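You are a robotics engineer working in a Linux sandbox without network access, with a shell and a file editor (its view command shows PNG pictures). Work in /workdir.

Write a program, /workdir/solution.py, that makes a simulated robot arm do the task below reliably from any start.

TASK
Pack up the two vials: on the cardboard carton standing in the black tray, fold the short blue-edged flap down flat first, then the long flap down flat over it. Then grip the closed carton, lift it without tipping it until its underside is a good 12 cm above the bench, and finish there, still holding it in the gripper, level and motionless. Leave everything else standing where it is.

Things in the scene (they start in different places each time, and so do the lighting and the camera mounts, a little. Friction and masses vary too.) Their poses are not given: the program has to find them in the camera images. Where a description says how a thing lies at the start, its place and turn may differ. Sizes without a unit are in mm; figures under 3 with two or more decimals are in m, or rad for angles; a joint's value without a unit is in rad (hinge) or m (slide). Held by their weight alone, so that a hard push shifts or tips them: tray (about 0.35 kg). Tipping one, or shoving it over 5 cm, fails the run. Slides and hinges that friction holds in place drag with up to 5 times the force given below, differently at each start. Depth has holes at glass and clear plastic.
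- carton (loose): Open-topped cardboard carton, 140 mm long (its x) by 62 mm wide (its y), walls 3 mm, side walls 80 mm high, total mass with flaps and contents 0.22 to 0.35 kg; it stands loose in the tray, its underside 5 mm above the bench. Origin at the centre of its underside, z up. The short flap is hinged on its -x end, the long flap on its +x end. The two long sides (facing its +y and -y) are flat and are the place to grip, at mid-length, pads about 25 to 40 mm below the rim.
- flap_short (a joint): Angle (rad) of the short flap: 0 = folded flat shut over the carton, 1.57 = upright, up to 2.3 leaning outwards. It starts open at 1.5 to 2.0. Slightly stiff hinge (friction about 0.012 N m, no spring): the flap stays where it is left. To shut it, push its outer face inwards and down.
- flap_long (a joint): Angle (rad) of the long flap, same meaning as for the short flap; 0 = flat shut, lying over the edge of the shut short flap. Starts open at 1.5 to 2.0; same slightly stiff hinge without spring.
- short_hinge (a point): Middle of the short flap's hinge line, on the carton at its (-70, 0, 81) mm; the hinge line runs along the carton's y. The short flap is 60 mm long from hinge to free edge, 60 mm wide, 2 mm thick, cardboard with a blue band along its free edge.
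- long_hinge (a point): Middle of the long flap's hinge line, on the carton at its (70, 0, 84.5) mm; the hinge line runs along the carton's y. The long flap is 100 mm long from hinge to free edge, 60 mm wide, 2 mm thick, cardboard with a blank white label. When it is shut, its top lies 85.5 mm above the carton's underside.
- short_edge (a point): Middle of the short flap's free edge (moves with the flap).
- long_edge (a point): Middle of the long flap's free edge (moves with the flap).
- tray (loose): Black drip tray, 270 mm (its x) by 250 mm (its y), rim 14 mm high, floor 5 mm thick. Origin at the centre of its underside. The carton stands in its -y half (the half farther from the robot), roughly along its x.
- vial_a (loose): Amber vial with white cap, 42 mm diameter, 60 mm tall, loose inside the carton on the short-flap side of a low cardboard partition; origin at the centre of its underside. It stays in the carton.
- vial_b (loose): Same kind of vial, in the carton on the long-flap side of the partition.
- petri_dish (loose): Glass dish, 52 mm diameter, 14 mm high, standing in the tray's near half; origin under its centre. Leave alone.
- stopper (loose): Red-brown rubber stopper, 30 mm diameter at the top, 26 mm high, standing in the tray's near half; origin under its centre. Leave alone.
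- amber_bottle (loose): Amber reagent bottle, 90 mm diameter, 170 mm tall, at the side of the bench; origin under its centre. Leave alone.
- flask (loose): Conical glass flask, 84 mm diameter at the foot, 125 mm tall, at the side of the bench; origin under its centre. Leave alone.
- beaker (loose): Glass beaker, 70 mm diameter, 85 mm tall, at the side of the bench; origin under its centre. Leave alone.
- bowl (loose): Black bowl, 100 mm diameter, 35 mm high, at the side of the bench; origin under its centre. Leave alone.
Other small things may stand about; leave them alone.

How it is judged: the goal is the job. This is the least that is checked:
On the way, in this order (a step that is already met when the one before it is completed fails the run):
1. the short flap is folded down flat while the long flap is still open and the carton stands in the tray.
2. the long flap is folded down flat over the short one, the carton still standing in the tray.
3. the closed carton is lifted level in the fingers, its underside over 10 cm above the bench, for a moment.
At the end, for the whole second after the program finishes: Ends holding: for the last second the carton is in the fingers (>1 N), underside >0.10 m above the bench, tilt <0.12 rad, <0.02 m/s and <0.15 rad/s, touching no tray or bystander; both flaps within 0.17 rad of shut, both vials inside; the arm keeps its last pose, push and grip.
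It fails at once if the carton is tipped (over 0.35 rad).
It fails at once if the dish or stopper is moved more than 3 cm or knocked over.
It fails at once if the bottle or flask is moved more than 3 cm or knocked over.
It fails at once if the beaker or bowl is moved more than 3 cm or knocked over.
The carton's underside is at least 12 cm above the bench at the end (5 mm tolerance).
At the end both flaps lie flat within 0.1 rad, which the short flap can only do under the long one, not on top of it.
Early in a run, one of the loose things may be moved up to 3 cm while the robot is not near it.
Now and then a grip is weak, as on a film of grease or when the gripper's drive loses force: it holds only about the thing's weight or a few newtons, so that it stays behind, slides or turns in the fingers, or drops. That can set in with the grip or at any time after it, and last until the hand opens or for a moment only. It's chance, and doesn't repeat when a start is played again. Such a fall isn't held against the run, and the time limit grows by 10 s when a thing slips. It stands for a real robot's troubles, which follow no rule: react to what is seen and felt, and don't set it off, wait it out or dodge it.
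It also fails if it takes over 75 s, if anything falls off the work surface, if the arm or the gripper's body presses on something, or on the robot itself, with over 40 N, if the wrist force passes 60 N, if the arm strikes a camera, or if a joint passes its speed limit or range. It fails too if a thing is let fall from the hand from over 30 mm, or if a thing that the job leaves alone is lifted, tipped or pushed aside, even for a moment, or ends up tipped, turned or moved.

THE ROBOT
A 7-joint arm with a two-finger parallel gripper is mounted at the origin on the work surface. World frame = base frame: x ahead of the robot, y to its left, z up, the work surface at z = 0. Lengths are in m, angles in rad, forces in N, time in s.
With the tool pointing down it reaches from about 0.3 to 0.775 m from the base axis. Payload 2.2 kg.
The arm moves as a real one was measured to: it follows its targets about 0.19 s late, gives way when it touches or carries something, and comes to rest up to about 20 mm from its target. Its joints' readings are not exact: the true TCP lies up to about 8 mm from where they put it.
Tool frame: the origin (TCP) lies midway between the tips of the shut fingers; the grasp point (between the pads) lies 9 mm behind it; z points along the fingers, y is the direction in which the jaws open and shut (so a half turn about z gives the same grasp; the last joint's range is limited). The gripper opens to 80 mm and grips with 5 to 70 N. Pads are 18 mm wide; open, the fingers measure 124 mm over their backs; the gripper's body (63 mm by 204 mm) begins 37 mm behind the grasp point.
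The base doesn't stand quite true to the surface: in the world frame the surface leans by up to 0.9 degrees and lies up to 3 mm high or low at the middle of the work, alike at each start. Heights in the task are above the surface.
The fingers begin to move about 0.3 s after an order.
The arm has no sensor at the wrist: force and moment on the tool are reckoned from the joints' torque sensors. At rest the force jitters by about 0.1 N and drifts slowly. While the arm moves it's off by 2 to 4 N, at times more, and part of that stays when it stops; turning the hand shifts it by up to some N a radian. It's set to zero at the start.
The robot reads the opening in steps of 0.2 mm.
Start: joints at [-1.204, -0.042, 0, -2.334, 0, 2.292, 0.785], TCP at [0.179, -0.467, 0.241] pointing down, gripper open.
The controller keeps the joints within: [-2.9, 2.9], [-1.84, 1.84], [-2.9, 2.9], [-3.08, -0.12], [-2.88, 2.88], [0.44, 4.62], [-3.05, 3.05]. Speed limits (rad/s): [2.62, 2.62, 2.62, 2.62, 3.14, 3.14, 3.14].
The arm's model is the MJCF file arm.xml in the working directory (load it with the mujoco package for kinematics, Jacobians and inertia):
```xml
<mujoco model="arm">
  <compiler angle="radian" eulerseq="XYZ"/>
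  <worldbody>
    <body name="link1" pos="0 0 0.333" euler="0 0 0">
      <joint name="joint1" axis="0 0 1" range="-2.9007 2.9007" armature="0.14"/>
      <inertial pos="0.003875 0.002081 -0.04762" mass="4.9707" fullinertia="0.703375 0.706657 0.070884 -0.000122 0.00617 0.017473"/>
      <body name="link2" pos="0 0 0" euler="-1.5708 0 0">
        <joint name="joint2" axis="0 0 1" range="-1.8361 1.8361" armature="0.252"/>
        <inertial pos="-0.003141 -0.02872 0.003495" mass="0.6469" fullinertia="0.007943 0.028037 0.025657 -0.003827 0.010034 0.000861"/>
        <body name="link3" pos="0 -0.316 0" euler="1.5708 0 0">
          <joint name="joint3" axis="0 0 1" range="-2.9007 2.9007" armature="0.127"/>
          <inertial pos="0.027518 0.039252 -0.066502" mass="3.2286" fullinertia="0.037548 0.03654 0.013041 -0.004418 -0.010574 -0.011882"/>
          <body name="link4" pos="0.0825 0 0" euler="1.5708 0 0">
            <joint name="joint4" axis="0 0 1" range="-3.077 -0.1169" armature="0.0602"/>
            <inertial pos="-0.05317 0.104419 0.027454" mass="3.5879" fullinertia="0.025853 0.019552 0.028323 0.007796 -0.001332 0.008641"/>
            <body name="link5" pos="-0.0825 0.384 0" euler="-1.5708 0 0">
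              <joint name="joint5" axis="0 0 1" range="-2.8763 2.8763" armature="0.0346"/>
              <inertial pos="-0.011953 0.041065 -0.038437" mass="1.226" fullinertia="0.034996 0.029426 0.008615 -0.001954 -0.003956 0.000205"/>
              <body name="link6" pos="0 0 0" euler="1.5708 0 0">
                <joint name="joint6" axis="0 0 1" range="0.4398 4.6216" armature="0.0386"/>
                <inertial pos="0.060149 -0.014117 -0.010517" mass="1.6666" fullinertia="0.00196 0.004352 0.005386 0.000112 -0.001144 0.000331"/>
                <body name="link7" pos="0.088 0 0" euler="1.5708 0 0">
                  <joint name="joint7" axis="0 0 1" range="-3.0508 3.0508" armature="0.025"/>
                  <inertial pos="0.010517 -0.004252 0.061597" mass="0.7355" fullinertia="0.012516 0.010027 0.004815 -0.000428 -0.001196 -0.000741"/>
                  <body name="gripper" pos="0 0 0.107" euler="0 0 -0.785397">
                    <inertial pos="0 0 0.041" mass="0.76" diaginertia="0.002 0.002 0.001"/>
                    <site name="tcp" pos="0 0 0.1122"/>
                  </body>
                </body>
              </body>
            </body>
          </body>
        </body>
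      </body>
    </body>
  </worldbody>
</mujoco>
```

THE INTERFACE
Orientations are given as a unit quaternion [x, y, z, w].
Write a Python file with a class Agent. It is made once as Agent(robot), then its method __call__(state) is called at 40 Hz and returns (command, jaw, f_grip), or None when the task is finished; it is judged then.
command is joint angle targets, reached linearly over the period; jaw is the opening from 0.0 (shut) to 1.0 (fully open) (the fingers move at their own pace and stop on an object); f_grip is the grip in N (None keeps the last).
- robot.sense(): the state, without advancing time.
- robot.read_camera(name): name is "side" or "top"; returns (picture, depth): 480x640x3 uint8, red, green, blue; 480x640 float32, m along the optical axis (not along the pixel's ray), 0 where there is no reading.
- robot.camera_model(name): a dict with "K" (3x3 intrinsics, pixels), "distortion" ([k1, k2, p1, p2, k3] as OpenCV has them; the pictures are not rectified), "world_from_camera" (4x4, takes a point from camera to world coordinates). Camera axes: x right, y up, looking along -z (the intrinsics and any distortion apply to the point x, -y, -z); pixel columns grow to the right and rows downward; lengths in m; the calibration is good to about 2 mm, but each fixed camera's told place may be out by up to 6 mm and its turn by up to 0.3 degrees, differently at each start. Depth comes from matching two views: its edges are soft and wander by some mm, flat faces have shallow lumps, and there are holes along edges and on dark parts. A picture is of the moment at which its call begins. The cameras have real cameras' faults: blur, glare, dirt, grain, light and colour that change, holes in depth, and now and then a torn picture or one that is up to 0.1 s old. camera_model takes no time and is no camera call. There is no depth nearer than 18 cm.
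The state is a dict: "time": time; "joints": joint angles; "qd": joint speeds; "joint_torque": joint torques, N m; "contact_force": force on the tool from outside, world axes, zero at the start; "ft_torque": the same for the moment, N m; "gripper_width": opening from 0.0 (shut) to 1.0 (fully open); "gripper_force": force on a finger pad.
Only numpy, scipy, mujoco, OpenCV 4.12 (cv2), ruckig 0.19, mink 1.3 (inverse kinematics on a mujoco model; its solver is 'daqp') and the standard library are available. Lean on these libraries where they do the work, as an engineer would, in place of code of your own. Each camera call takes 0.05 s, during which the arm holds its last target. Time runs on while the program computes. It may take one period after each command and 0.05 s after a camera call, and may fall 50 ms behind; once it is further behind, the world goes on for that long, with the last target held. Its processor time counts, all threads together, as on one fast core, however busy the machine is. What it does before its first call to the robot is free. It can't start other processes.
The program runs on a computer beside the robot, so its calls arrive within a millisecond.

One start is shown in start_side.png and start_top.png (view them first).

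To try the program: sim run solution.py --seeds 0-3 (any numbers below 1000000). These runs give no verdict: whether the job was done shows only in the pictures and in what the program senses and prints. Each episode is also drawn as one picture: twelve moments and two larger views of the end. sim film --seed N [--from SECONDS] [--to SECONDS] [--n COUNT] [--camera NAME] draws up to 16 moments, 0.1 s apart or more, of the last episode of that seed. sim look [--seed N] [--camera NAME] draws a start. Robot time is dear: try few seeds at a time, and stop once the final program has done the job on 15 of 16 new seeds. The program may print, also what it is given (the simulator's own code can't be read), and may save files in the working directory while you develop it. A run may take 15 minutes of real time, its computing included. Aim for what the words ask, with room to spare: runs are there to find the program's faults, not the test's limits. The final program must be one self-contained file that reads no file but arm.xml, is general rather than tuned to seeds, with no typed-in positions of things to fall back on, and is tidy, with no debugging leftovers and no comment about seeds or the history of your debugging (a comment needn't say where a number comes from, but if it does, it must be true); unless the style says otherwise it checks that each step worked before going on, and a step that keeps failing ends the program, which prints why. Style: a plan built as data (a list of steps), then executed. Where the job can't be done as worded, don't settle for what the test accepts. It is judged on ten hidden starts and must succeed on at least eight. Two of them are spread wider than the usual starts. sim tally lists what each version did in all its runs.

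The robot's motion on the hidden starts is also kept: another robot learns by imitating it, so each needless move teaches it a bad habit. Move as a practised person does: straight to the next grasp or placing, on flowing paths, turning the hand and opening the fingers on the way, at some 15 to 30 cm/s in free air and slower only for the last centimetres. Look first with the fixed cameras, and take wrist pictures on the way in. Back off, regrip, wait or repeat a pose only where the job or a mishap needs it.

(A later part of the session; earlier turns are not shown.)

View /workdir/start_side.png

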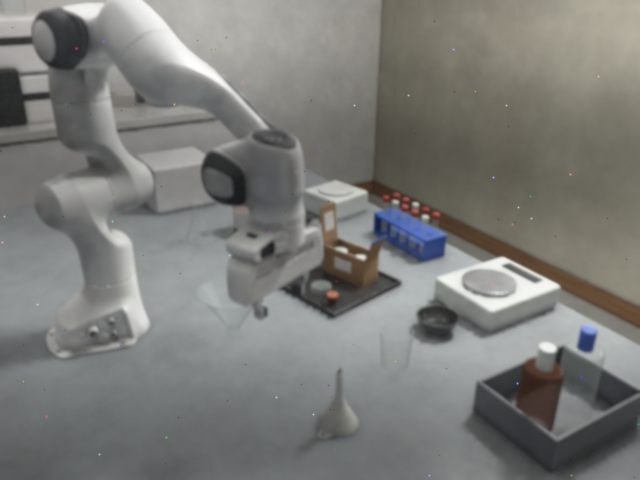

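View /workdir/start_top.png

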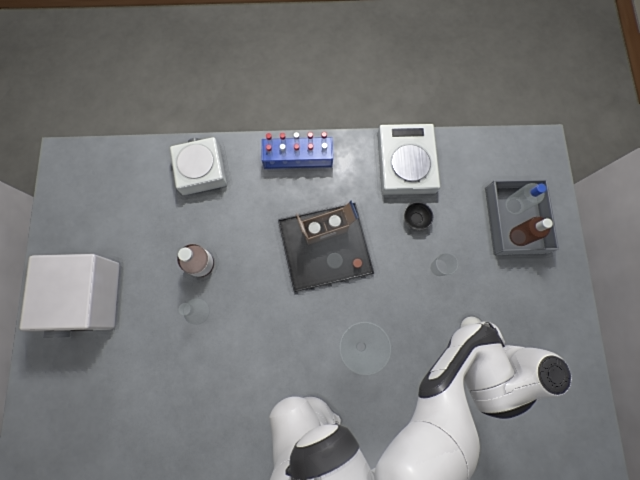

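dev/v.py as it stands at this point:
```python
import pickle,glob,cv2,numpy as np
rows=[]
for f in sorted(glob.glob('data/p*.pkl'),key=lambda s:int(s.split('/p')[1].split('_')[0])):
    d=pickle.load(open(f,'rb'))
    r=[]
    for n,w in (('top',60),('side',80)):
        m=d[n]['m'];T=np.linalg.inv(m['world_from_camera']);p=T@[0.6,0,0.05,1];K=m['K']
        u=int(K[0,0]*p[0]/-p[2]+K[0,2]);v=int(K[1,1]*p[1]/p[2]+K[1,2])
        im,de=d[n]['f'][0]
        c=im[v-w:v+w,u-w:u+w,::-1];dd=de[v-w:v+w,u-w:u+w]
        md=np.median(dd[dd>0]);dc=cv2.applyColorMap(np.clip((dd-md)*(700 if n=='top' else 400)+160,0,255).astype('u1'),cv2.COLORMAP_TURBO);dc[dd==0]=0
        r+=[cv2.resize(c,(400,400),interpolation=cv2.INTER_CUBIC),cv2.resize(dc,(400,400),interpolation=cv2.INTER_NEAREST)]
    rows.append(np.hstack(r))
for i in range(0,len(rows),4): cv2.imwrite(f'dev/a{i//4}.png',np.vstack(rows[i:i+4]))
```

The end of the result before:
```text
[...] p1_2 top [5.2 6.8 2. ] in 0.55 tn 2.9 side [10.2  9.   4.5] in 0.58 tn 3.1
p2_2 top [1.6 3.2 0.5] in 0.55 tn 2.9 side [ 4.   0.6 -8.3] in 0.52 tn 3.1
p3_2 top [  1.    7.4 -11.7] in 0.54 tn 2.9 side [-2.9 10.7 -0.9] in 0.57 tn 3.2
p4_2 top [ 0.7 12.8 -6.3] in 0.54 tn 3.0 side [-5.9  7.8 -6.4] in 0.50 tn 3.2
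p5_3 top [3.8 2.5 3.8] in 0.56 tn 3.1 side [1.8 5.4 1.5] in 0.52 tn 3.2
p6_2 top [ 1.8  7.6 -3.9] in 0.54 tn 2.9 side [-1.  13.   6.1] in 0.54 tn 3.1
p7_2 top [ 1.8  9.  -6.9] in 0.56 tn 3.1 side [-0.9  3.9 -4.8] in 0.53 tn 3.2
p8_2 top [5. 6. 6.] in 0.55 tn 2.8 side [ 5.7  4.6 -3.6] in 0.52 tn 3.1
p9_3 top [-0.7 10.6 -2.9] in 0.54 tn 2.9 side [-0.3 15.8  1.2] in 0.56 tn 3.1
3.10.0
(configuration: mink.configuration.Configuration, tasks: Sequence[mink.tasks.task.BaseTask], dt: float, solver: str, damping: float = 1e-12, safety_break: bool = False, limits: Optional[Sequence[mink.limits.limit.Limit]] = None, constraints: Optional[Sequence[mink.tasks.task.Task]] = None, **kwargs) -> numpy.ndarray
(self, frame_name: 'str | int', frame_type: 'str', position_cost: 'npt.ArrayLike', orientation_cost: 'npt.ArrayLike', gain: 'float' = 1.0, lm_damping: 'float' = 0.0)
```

```bash
cd /workdir; cat > dev/vision.py <<'E'
import cv2
import numpy as np
from scipy.ndimage import map_coordinates

# Carton, in its own frame (origin under its centre).
HALF_LENGTH, HALF_WIDTH, RIM = 0.070, 0.031, 0.080
TRAY_FLOOR = 0.005
FLAP_HALF_WIDTH = 0.030
BLUE_BAND = 0.010


class Flap:
    """A flap hinged on the end of the carton that lies towards side * x."""

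    def __init__(self, name, index, side, hinge_z, length, brown_length):
        self.name, self.index, self.side = name, index, side
        self.hinge = np.array([side * HALF_LENGTH, 0.0, hinge_z])
        self.length, self.brown_length = length, brown_length

    def along(self, angle):
        return np.array([-self.side * np.cos(angle), 0.0, np.sin(angle)])


# A carton estimate is the vector (x, y, z, yaw, short flap angle, long flap angle).
SHORT = Flap("short", 4, -1, 0.081, 0.060, 0.060 - BLUE_BAND)
LONG = Flap("long", 5, +1, 0.0845, 0.100, 0.100)


def rot_z(yaw):
    c, s = np.cos(yaw), np.sin(yaw)
    return np.array([[c, -s, 0.0], [s, c, 0.0], [0.0, 0.0, 1.0]])


def to_world(carton, points):
    return np.asarray(points) @ rot_z(carton[3]).T + carton[:3]


class View:
    """One picture with depth, and the geometry of the camera that took it."""

    def __init__(self, model, picture, depth):
        self.K, self.distortion = np.asarray(model["K"]), np.asarray(model["distortion"])
        pose = np.asarray(model["world_from_camera"])
        self.axes, self.origin = pose[:3, :3] * [1, -1, -1], pose[:3, 3]
        self.picture, self.depth = picture, depth
        # Red minus blue after white balance: near zero on everything grey, high on cardboard.
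        grey = np.median(picture[160::8, ::8].reshape(-1, 3), axis=0) + 1.0
        red, blue = (picture[..., c].astype(np.float32) / np.float32(grey[c]) for c in (0, 2))
        self.warmth = red - blue
        self.brown = self.warmth / (red + blue + 0.1)
        self.nearest = cv2.erode(np.where(depth > 0, depth, np.float32(9.0)), np.ones((7, 7), np.uint8))

    def project(self, points):
        """Pixels and depths of world points."""
        local = (points - self.origin) @ self.axes
        x, y = local[..., 0] / local[..., 2], local[..., 1] / local[..., 2]
        k1, k2, p1, p2, k3 = self.distortion
        r2 = x * x + y * y
        gain = 1 + r2 * (k1 + r2 * (k2 + r2 * k3))
        u = x * gain + 2 * p1 * x * y + p2 * (r2 + 2 * x * x)
        v = y * gain + 2 * p2 * x * y + p1 * (r2 + 2 * y * y)
        return np.stack([self.K[0, 0] * u + self.K[0, 2], self.K[1, 1] * v + self.K[1, 2]], -1), local[..., 2]

    def rays(self, pixels):
        """World directions through pixels, scaled to unit depth."""
        flat = cv2.undistortPoints(np.asarray(pixels, np.float64).reshape(-1, 1, 2), self.K, self.distortion)[:, 0]
        return np.c_[flat, np.ones(len(flat))] @ self.axes.T

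    def cloud(self, mask):
        """World points of the masked pixels that have depth, and those pixels."""
        v, u = np.nonzero(mask & (self.depth > 0))
        if not len(v):
            return np.zeros((0, 3)), (v, u)
        return self.origin + self.rays(np.c_[u, v]) * self.depth[v, u, None], (v, u)

    @staticmethod
    def sample(image, pixels, order=0):
        return map_coordinates(image, [pixels[..., 1], pixels[..., 0]], order=order, mode="nearest")


def carton_faces(carton):
    """Rectangles (corner, edge, edge) in the world: four walls, the top, the two flaps."""
    a, b, h = HALF_LENGTH, HALF_WIDTH, RIM
    faces = [[(-a, -b, 0), (2 * a, 0, 0), (0, 0, h)], [(-a, b, 0), (2 * a, 0, 0), (0, 0, h)],
             [(-a, -b, 0), (0, 2 * b, 0), (0, 0, h)], [(a, -b, 0), (0, 2 * b, 0), (0, 0, h)],
             [(-a, -b, h), (2 * a, 0, 0), (0, 2 * b, 0)]]
    for flap in (SHORT, LONG):
        faces.append([flap.hinge - (0, FLAP_HALF_WIDTH, 0), (0, 2 * FLAP_HALF_WIDTH, 0),
                      flap.brown_length * flap.along(carton[flap.index])])
    faces = np.array(faces, float) @ rot_z(carton[3]).T
    faces[:, 0] += carton[:3]
    return faces


TOP_FACE = 4


def on_faces(faces, marks):
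    """World points of marks, which are rows of (face, share of first edge, share of second edge)."""
    f = faces[marks[:, 0].astype(int)]
    return f[:, 0] + marks[:, 1:2] * f[:, 1] + marks[:, 2:3] * f[:, 2]


def first_hit(faces, origin, rays):
    """Multiple of each ray at which it first meets a face, inf if it meets none."""
    normals = np.cross(faces[:, 1], faces[:, 2])
    reach = np.sum((faces[:, 0] - origin) * normals, 1) / (rays @ normals.T + 1e-15)
    offset = origin + reach[..., None] * rays[:, None] - faces[:, 0]
    share = np.einsum("nfk,fek->nfe", offset, faces[:, 1:] / np.sum(faces[:, 1:] ** 2, 2, keepdims=True))
    return np.where((np.abs(share - 0.5) <= 0.5).all(2), reach, np.inf).min(1)


def make_marks():
    steps = np.linspace(0.1, 0.9, 9)
    border = [(f, *((t, e) if k else (e, t)), k, 2 * e - 1)
              for f in range(7) if f != TOP_FACE for k in (0, 1) for e in (0, 1) for t in steps]
    inner = np.linspace(0.25, 0.75, 5)
    return np.array(border), np.array([(f, s, t) for f in range(7) if f != TOP_FACE for s in inner for t in inner])


BORDER_MARKS, FACE_MARKS = make_marks()


def outline(view, faces, marks=BORDER_MARKS):
    """Those border marks that lie on the visible outline, with their pixels and outward normals."""
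    points = on_faces(faces, marks)
    pixels, depth = view.project(points)
    face, k = marks[:, 0].astype(int), marks[:, 3].astype(int)
    tangent = view.project(points + 0.01 * faces[face, 2 - k])[0] - pixels
    outward = view.project(points + 0.01 * marks[:, 4:] * faces[face, 1 + k])[0] - pixels
    normals = tangent[:, ::-1] * (1, -1) / (np.linalg.norm(tangent, axis=1, keepdims=True) + 1e-9)
    normals *= np.sign(np.sum(normals * outward, 1, keepdims=True))
    keep = np.isinf(first_hit(faces, view.origin, view.rays(pixels + 0.5 * normals)))
    keep &= np.isinf(first_hit(faces, view.origin, view.rays(pixels + 3.0 * normals)))
    keep &= view.sample(view.nearest, pixels) > depth - 0.09
    return marks[keep], pixels[keep], normals[keep]


def find_edges(view, pixels, normals, reach):
    """Distance along each normal to where the cardboard ends, and how marked that step is."""
    steps = np.arange(-reach - 1, reach + 1.1, 0.5)
    tangents = normals[:, ::-1] * (1, -1)
    grid = (pixels[:, None, None] + steps[:, None, None] * normals[:, None, None]
            + np.array([-1.0, 0.0, 1.0])[:, None] * tangents[:, None, None])
    profile = view.sample(view.warmth, grid, 1).mean(2)
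    drop, steps = profile[:, :-4] - profile[:, 4:], steps[2:-2]
    best = np.argmax(drop * np.exp(-0.5 * (steps / reach) ** 2), 1)
    strength = drop[np.arange(len(best)), best]
    weight = np.maximum(drop - 0.5 * strength[:, None], 0) * (np.abs(steps - steps[best, None]) <= 2) + 1e-9
    return weight @ steps / weight.sum(1), strength


def robust_step(residuals, x, prior, spread):
    """One Gauss-Newton step on Cauchy-weighted residuals, with a Gaussian prior."""
    r = residuals(x)
    jacobian = np.stack([(residuals(x + 1e-5 * e) - r) / 1e-5 for e in np.eye(len(x))], 1)
    weighted = jacobian.T / (1 + r * r)
    return x - np.linalg.solve(weighted @ jacobian + np.diag(spread ** -2.0), weighted @ r + (x - prior) / spread ** 2)


def refine_carton(view, carton, prior, spread, reach):
    """One step of fitting the carton's outline to the picture and its faces to the depth.

    Also returns the number of outline marks that agree with the picture.
    """
    faces = carton_faces(carton)
    border, pixels, normals = outline(view, faces)
    if len(border) < 10:
        return carton, 0
    shift, strength = find_edges(view, pixels, normals, reach)
    clear = strength > max(0.3 * np.median(strength), 0.02)
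    border, normals, found = border[clear], normals[clear], (pixels + shift[:, None] * normals)[clear]

    points = on_faces(faces, FACE_MARKS)
    spots, depth = view.project(points)
    measured = view.sample(view.depth, spots)
    plane = np.cross(faces[:, 1], faces[:, 2])[FACE_MARKS[:, 0].astype(int)]
    plane /= np.linalg.norm(plane, axis=1, keepdims=True)
    rays = (points - view.origin) / depth[:, None]
    seen = ((first_hit(faces, view.origin, rays) > depth - 0.001) & (np.abs(measured - depth) < 0.04)
            & (np.abs(np.sum(plane * rays, 1)) > 0.4))
    inner, plane, surface = FACE_MARKS[seen], plane[seen], (view.origin + rays * measured[:, None])[seen]

    def residuals(x):
        moved = carton_faces(x)
        across = np.sum((view.project(on_faces(moved, border))[0] - found) * normals, 1)
        return np.r_[across / (0.3 * reach), np.sum((on_faces(moved, inner) - surface) * plane, 1) / 0.006]

    return robust_step(residuals, carton, prior, spread), int(np.sum(np.abs(shift[clear]) < 1.2))


def scan_flap(view, carton, flap, angles):
    """The angle among angles at which the flap best explains the picture and the depth."""
    shares = np.array([(y, r) for y in (-0.8, -0.4, 0, 0.4, 0.8) for r in np.linspace(0.3, 0.92, 7)])
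    along = np.array([flap.along(a) for a in angles])
    local = flap.hinge + shares[:, :1] * (0, FLAP_HALF_WIDTH, 0) + flap.brown_length * shares[:, 1:] * along[:, None]
    pixels, depth = view.project(to_world(carton, local))
    measured = view.sample(view.depth, pixels)
    gap = measured - depth
    fit = np.where(gap > 0.03, -1.0, np.exp(-0.5 * (gap / 0.008) ** 2)) * (measured > 0)
    brown = np.clip(view.sample(view.brown, pixels, 1) / 0.15, 0, 1)
    score = (fit + 0.5 * brown).mean(1)
    return angles[np.argmax(score)], score


def bench_plane(view):
    """Coefficients of z = a x + b y + c for the bench, as this camera sees it."""
    grid = np.zeros(view.depth.shape, bool)
    grid[::6, ::6] = True
    points = view.cloud(grid)[0]
    points = points[(np.abs(points[:, 2]) < 0.03) & (np.linalg.norm(points[:, :2], axis=1) < 0.85)]
    rows, keep = np.c_[points[:, :2], np.ones(len(points))], slice(None)
    for band in (0.012, 0.008, 0.006, 0.006):
        plane = np.linalg.lstsq(rows[keep], points[keep, 2], rcond=None)[0]
        keep = np.abs(rows @ plane - points[:, 2]) < band
    return plane


def carton_guesses(view):
    """Rough carton poses, both ways round, for each brown patch of about the right size and height."""
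    plane = bench_plane(view)
    brown = cv2.blur(view.brown, (3, 3)) > 0.08
    points, pixels = view.cloud(brown)
    height = points[:, 2] - points[:, :2] @ plane[:2] - plane[2]
    raised = (height > 0.035) & (height < 0.2) & (np.linalg.norm(points[:, :2], axis=1) < 0.9)
    mask = np.zeros(brown.shape, np.uint8)
    mask[pixels[0][raised], pixels[1][raised]] = 1
    count, labels = cv2.connectedComponents(cv2.dilate(mask, np.ones((5, 5), np.uint8)))
    for label in range(1, count):
        body = points[raised & (labels[pixels] == label) & (height < RIM + 0.015), :2]
        if len(body) < 80:
            continue
        axis = np.linalg.eigh(np.cov(body.T))[1][:, 1]
        frame = np.array([axis, (-axis[1], axis[0])])
        low, high = np.percentile(body @ frame.T, (2, 98), axis=0)
        if 0.11 < high[0] - low[0] < 0.2 and 0.035 < high[1] - low[1] < 0.1:
            centre = (low + high) / 2 @ frame
            z = centre @ plane[:2] + plane[2] + TRAY_FLOOR
            for sign in (1, -1):
                yield np.array([*centre, z, np.arctan2(sign * axis[1], sign * axis[0]), 1.75, 1.75])


ANGLES = np.arange(0, 2.31, 0.05)


def fit_carton(view, guess, spread, reaches):
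    carton = guess.copy()
    for i, reach in enumerate(reaches):
        if i in (0, 2):
            for flap in (SHORT, LONG):
                carton[flap.index] = scan_flap(view, carton, flap, ANGLES)[0]
        prior = np.r_[guess[:4], carton[4:]]
        carton, support = refine_carton(view, carton, prior, spread, reach)
    return carton, support
E
cat > dev/t1.py <<'E'
import sys;sys.path.insert(0,'dev')
import pickle,glob,time
from vision import *
def draw(v,c,w,S=400,extra=None):
    u,vv=v.project(c[:3]+[0,0,.08])[0].astype(int);k=S/(2*w)
    im=cv2.warpAffine(v.picture[...,::-1],np.array([[k,0,-(u-w)*k],[0,k,-(vv-w)*k]]),(S,S),flags=cv2.INTER_CUBIC)
    im=np.clip(im*(130/np.median(im)),0,255).astype('u1')
    b,p,n=outline(v,carton_faces(c))
    for q in p: cv2.circle(im,tuple(np.round((q-[u-w,vv-w])*k).astype(int)),1,(0,255,0),-1)
    if extra is not None:
        for q in v.project(extra)[0]: cv2.circle(im,tuple(np.round((q-[u-w,vv-w])*k).astype(int)),1,(0,0,255),-1)
    return im
if __name__=='__main__':
  np.set_printoptions(precision=4,suppress=True,linewidth=150)
  ims=[]
  for f in sorted(glob.glob('data/p*.pkl')):
    d=pickle.load(open(f,'rb'));R=[];R2=[]
    for k in range(4):
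        t=time.time();v=View(d['top']['m'],*d['top']['f'][k]);t1=time.time()
        G=list(carton_guesses(v));t2=time.time()
        r=[fit_carton(v,g,np.array([.02,.02,.002,.2,.2,.2]),(5,4,3,3,2,2)) for g in G];t3=time.time()
        c,s=max(r,key=lambda x:x[1]);R.append(c)
        v2=View(d['side']['m'],*d['side']['f'][k])
        c2=c.copy()
        for re in(7,5,4,3,3,3): c2,s2=refine_carton(v2,c2,c,np.array([.01,.01,.01,.03,.1,.1]),re)
        R2.append(c2)
    print(f[5:8],[x[1] for x in r],np.mean(R,0),np.std(R,0),np.round([t1-t,t2-t1,t3-t2],3));print('     side',s2,np.mean(R2,0)-np.mean(R,0),np.std(R2,0))
    ims+=[draw(v,c,45,330),draw(v2,c2,55,330)]
  cv2.imwrite('dev/a.png',np.vstack([np.hstack(ims[i:i+6]) for i in range(0,24,6)]))
E
OMP_NUM_THREADS=1 python dev/t1.py
```

View /workdir/dev/a.png

```text
p0_ [100, 73] [ 0.6152 -0.1003  0.0027  1.1379  1.8259  1.784 ] [0.0001 0.     0.0001 0.0011 0.0009 0.0005] [0.003 0.005 0.032]
     side 87 [-0.0034  0.0031 -0.0069  0.0151  0.0741 -0.0253] [0.0002 0.0003 0.0002 0.0014 0.0144 0.0302]
p10 [95, 90] [ 0.6354 -0.0996  0.0076  1.524   1.8534  1.6253] [0.0006 0.0004 0.0001 0.008  0.0109 0.0084] [0.004 0.006 0.032]
     side 103 [-0.0103  0.007  -0.0088  0.0042  0.127  -0.0259] [0.0002 0.0001 0.0001 0.0014 0.0064 0.0036]
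p11 [91, 81] [0.5336 0.0833 0.0043 1.4793 1.905  1.7335] [0.0002 0.0001 0.0003 0.0008 0.0024 0.0022] [0.002 0.004 0.029]
     side 12 [ 0.0024 -0.0056 -0.0042  0.0004 -0.0926  0.    ] [0.0019 0.0029 0.0041 0.0016 0.0486 0.0022]
p1_ [106, 87] [ 0.6621 -0.0103  0.0092  1.4668  1.8889  1.8361] [0.0002 0.0007 0.0005 0.0033 0.016  0.0081] [0.002 0.004 0.028]
     side 91 [-0.0037  0.0051 -0.0021 -0.0018  0.1072 -0.0669] [0.001  0.0015 0.0009 0.0051 0.0088 0.0318]
p2_ [100, 88] [ 0.6379 -0.0249  0.0058  1.7279  1.8764  1.6483] [0.0001 0.0001 0.0004 0.0019 0.005  0.0009] [0.002 0.005 0.028]
     side 81 [-0.0022  0.0041 -0.0099  0.0164  0.155  -0.0915] [0.001  0.0014 0.0009 0.0017 0.0036 0.0017]
p3_ [76, 79] [ 0.5861  0.1133 -0.0065 -1.8025  1.4549  0.864 ] [0.0006 0.0003 0.0006 0.0065 0.0073 0.8764] [0.002 0.006 0.029]
     side 22 [-0.0085 -0.0084 -0.0038  0.0036 -0.0163 -0.063 ] [0.0024 0.0034 0.0032 0.0144 0.1049 0.8135]
p4_ [96, 73] [0.6684 0.1314 0.0016 1.6701 1.8857 1.815 ] [0.0001 0.     0.0001 0.001  0.0004 0.0001] [0.002 0.005 0.032]
     side 67 [ 0.0022 -0.0166 -0.0021  0.0127  0.0265 -0.0842] [0.001  0.0014 0.0007 0.0028 0.0165 0.0163]
p5_ [104, 89] [0.6593 0.0791 0.0102 1.8753 1.8928 1.7538] [0.0002 0.0003 0.0005 0.0038 0.0067 0.0026] [0.002 0.005 0.03 ]
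     side 76 [ 0.0027  0.0017 -0.0022  0.0063  0.1435 -0.0437] [0.0001 0.0007 0.0001 0.0038 0.0074 0.0117]
p6_ [52, 58, 95, 77] [ 0.6596  0.0384  0.0024 -0.9233  1.7781  0.4035] [0.0002 0.0011 0.0003 1.3882 0.0444 0.7041] [0.002 0.006 0.058]
     side 75 [-0.0049 -0.0015  0.0081  0.0385 -0.0406 -0.0082] [0.0014 0.0022 0.0017 1.3762 0.0441 0.6531]
p7_ [89, 73] [0.6282 0.24   0.0009 1.599  0.506  1.5724] [0.001  0.0003 0.0011 0.0145 0.6119 0.0008] [0.002 0.005 0.029]
     side 21 [-0.0052 -0.0091 -0.0008 -0.0019  0.1042  0.    ] [0.0047 0.0101 0.0036 0.0169 0.7096 0.0008]
p8_ [99, 101] [ 0.6737  0.0368  0.0095 -0.04    0.6362  0.7601] [0.0001 0.0001 0.0005 1.5557 0.9462 1.0801] [0.003 0.008 0.048]
     side 73 [-0.001   0.0102 -0.0088 -0.0577  0.1127  0.0298] [0.0006 0.0009 0.0003 1.5636 1.0522 1.1101]
p9_ [101, 92] [ 0.6454 -0.107   0.0019  1.4591  1.7605  1.6516] [0.0002 0.0001 0.0002 0.0019 0.0022 0.0007] [0.002 0.005 0.03 ]
     side 101 [-0.0016  0.0093  0.0027  0.0139  0.1251 -0.0134] [0.0003 0.0003 0.0002 0.0018 0.0044 0.0034]
```

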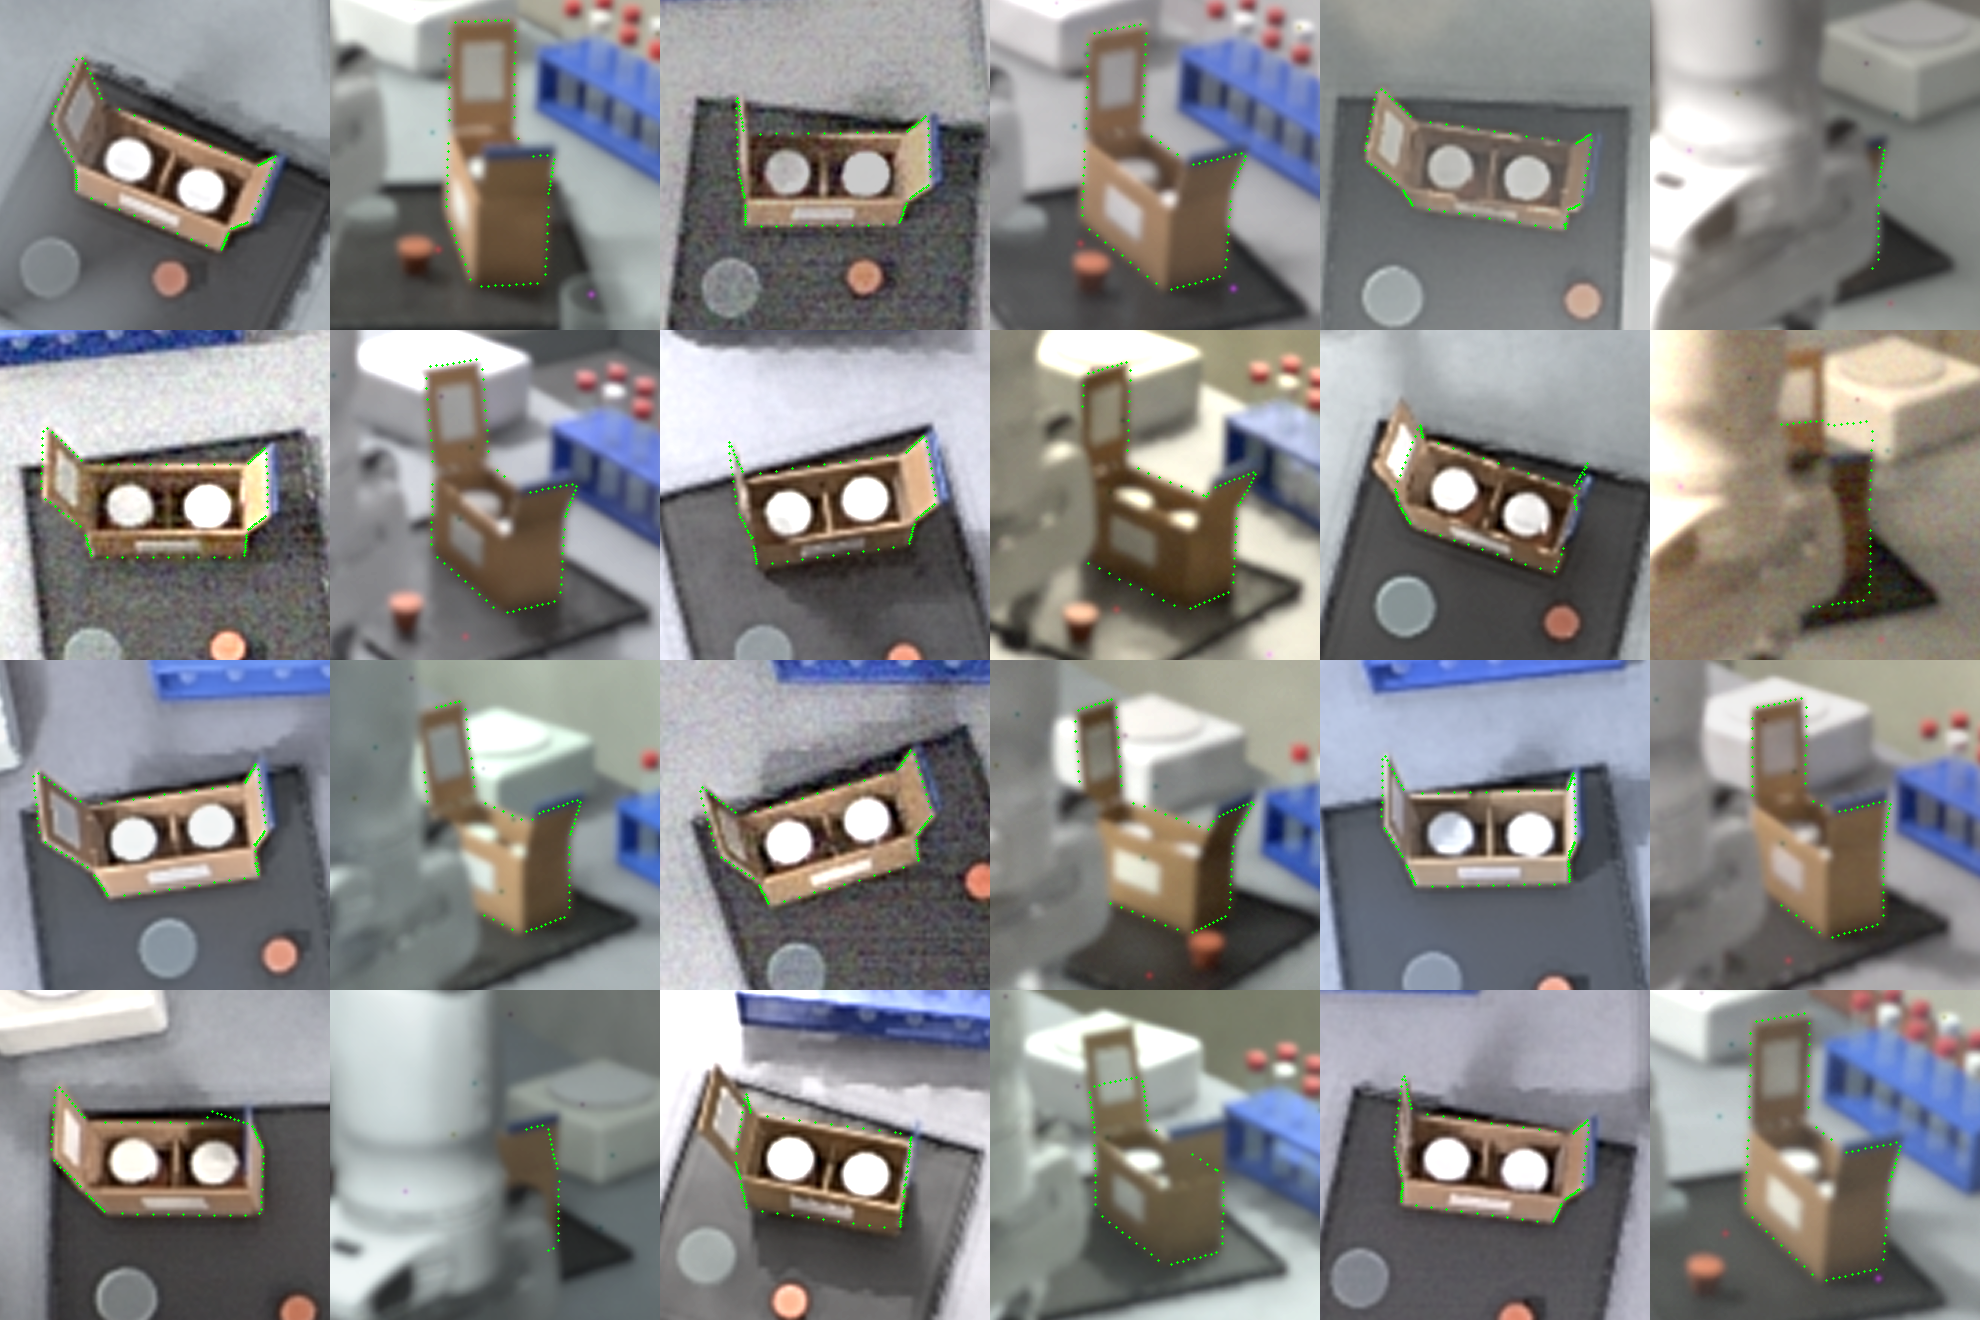

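```bash
cd /workdir; sed -i 's/^BLUE_BAND = .*/BLUE_BAND = 0.012/' dev/vision.py; cat > dev/sysid.py <<'E'
import numpy as np, pickle, mujoco, mink
from scipy.spatial.transform import Rotation as R
class Agent:
    def __init__(s, robot):
        s.r=robot; s.m=mujoco.MjModel.from_xml_path('arm.xml'); s.c=mink.Configuration(s.m)
        s.q0=np.array(robot.sense()['joints']); s.c.update(s.q0)
        s.t=mink.FrameTask('tcp','site',1,0.3); s.p=mink.PostureTask(s.m,cost=np.array([0,0,.01,0,0,0,0])+1e-4); s.p.set_target(s.q0)
        s.log=[];s.pics=[];s.g=s.run();next(s.g)
    def run(s):
        st=yield
        T=s.c.get_transform_frame_to_world('tcp','site');p=np.r_[T.translation(),-1.204];jaw=1
        for tgt,D,j,pic in [((.6,-.14,.23,-1.57),2.8,0,1),((.6,0,.23,-1.57),1,1,1),((.6,.12,.28,-1.57),1,.3,1),((.6,.12,.23,-1.57),.6,.3,0),((.6,.11,.23,-1.57),.4,.3,0),((.605,.11,.23,-1.57),.4,.3,0),((.605,.11,.225,-1.57),.4,1,1)]:
            tgt=np.array(tgt);N=int(D*40)
            for i in range(N+45):
                u=min(1,(i+1)/N);u=u**3*(10-15*u+6*u*u);x=p+(tgt-p)*u
                c,sn=np.cos(x[3]),np.sin(x[3])
                s.t.set_target(mink.SE3.from_rotation_and_translation(mink.SO3.from_matrix(np.array([[c,sn,0],[sn,-c,0],[0,0,-1]])),x[:3]))
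                for _ in range(2): s.c.integrate_inplace(mink.solve_ik(s.c,[s.t,s.p],1,'daqp',1e-6),1)
                s.log.append((st,s.c.q.copy(),j));st=yield (s.c.q.copy(),j,20)
            p=tgt
            if pic: s.pics.append((st,{n:(s.r.camera_model(n),s.r.read_camera(n)) for n in('side','top')}))
        pickle.dump((s.log,s.pics),open('data/sysid.pkl','wb'))
        yield None
    def __call__(s,st): return s.g.send(st)
E
sim run dev/sysid.py --seeds 1; python -c "import matplotlib" ; cat > dev/plot.py <<'E'
import numpy as np,cv2
def plot(panels,fn,W=1500,H=230):
    out=[]
    cols=[(0,0,255),(0,160,0),(255,0,0),(0,160,200),(200,0,200),(200,200,0),(0,0,0)]
    for name,t,Y in panels:
        Y=np.array(Y).reshape(len(t),-1);im=np.full((H,W,3),255,'u1');lo,hi=Y.min(),Y.max()+1e-9;t=np.array(t)
        X=lambda a:60+(a-t[0])/(t[-1]-t[0])*(W-70);f=lambda y:H-15-(y-lo)/(hi-lo)*(H-30)
        for y in list(np.linspace(lo,hi,5))+[0]: cv2.line(im,(60,int(f(y))),(W,int(f(y))),(215,)*3);cv2.putText(im,f'{y:.3g}',(0,int(f(y))+4),0,.4,(0,0,0))
        for a in range(int(t[0])+1,int(t[-1])+1): cv2.line(im,(int(X(a)),0),(int(X(a)),H),(215,)*3);cv2.putText(im,str(a),(int(X(a)),H-2),0,.4,(0,0,0))
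        for k in range(Y.shape[1]): cv2.polylines(im,[np.c_[X(t),f(Y[:,k])].astype('i4')],False,cols[k],1,cv2.LINE_AA)
        cv2.putText(im,name,(70,14),0,.5,(0,0,0));out.append(im)
    cv2.imwrite(fn,np.vstack(out))
import mujoco
m=mujoco.MjModel.from_xml_path('arm.xml');d=mujoco.MjData(m)
def fk(q):
    d.qpos[:]=q;mujoco.mj_kinematics(m,d);return d.site_xpos[0].copy(),d.site_xmat[0].reshape(3,3).copy()
E
cat > dev/t2.py <<'E'
import sys;sys.path.insert(0,'dev')
from plot import *;import pickle
L,P=pickle.load(open('data/sysid.pkl','rb'))
t=np.array([l[0]['time'] for l in L]);q=np.array([l[0]['joints'] for l in L]);c=np.array([l[1] for l in L])
cd=np.array([np.interp(t-.19,t+.025,c[:,i]) for i in range(7)]).T
p=np.array([fk(x)[0] for x in q]);pc=np.array([fk(x)[0] for x in cd])
plot([('cmd',t,pc),('p err mm',t,(p-pc)*1e3),('q err mrad',t,(q-cd)*1e3),('F',t,[l[0]['contact_force'] for l in L]),('M',t,[l[0]['ft_torque'] for l in L]),('w',t,[(l[0]['gripper_width'],l[2],l[0]['gripper_force']/20) for l in L])],'dev/a.png')
cv2.imwrite('dev/b.png',np.vstack([np.hstack([cv2.resize(x[1][n][1][0][100:340,200:480,::-1],None,fx=1.7,fy=1.7) for x in P]) for n in('side','top')]))
E
python dev/t2.py
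```

View /workdir/dev/a.png

View /workdir/dev/b.png

```text
seed 1: ran (16.17 s)
  peaks (forces smoothed over 0.04 s; joint_speed as a share of its limit): {'wrist_N': 1.39, 'joint_speed': 0.31}
seed 1 drawn, picture: /workdir/pics/film_13_1.png
1 run
Traceback (most recent call last):
  File "<string>", line 1, in <module>
    import matplotlib
ModuleNotFoundError: No module named 'matplotlib'
```

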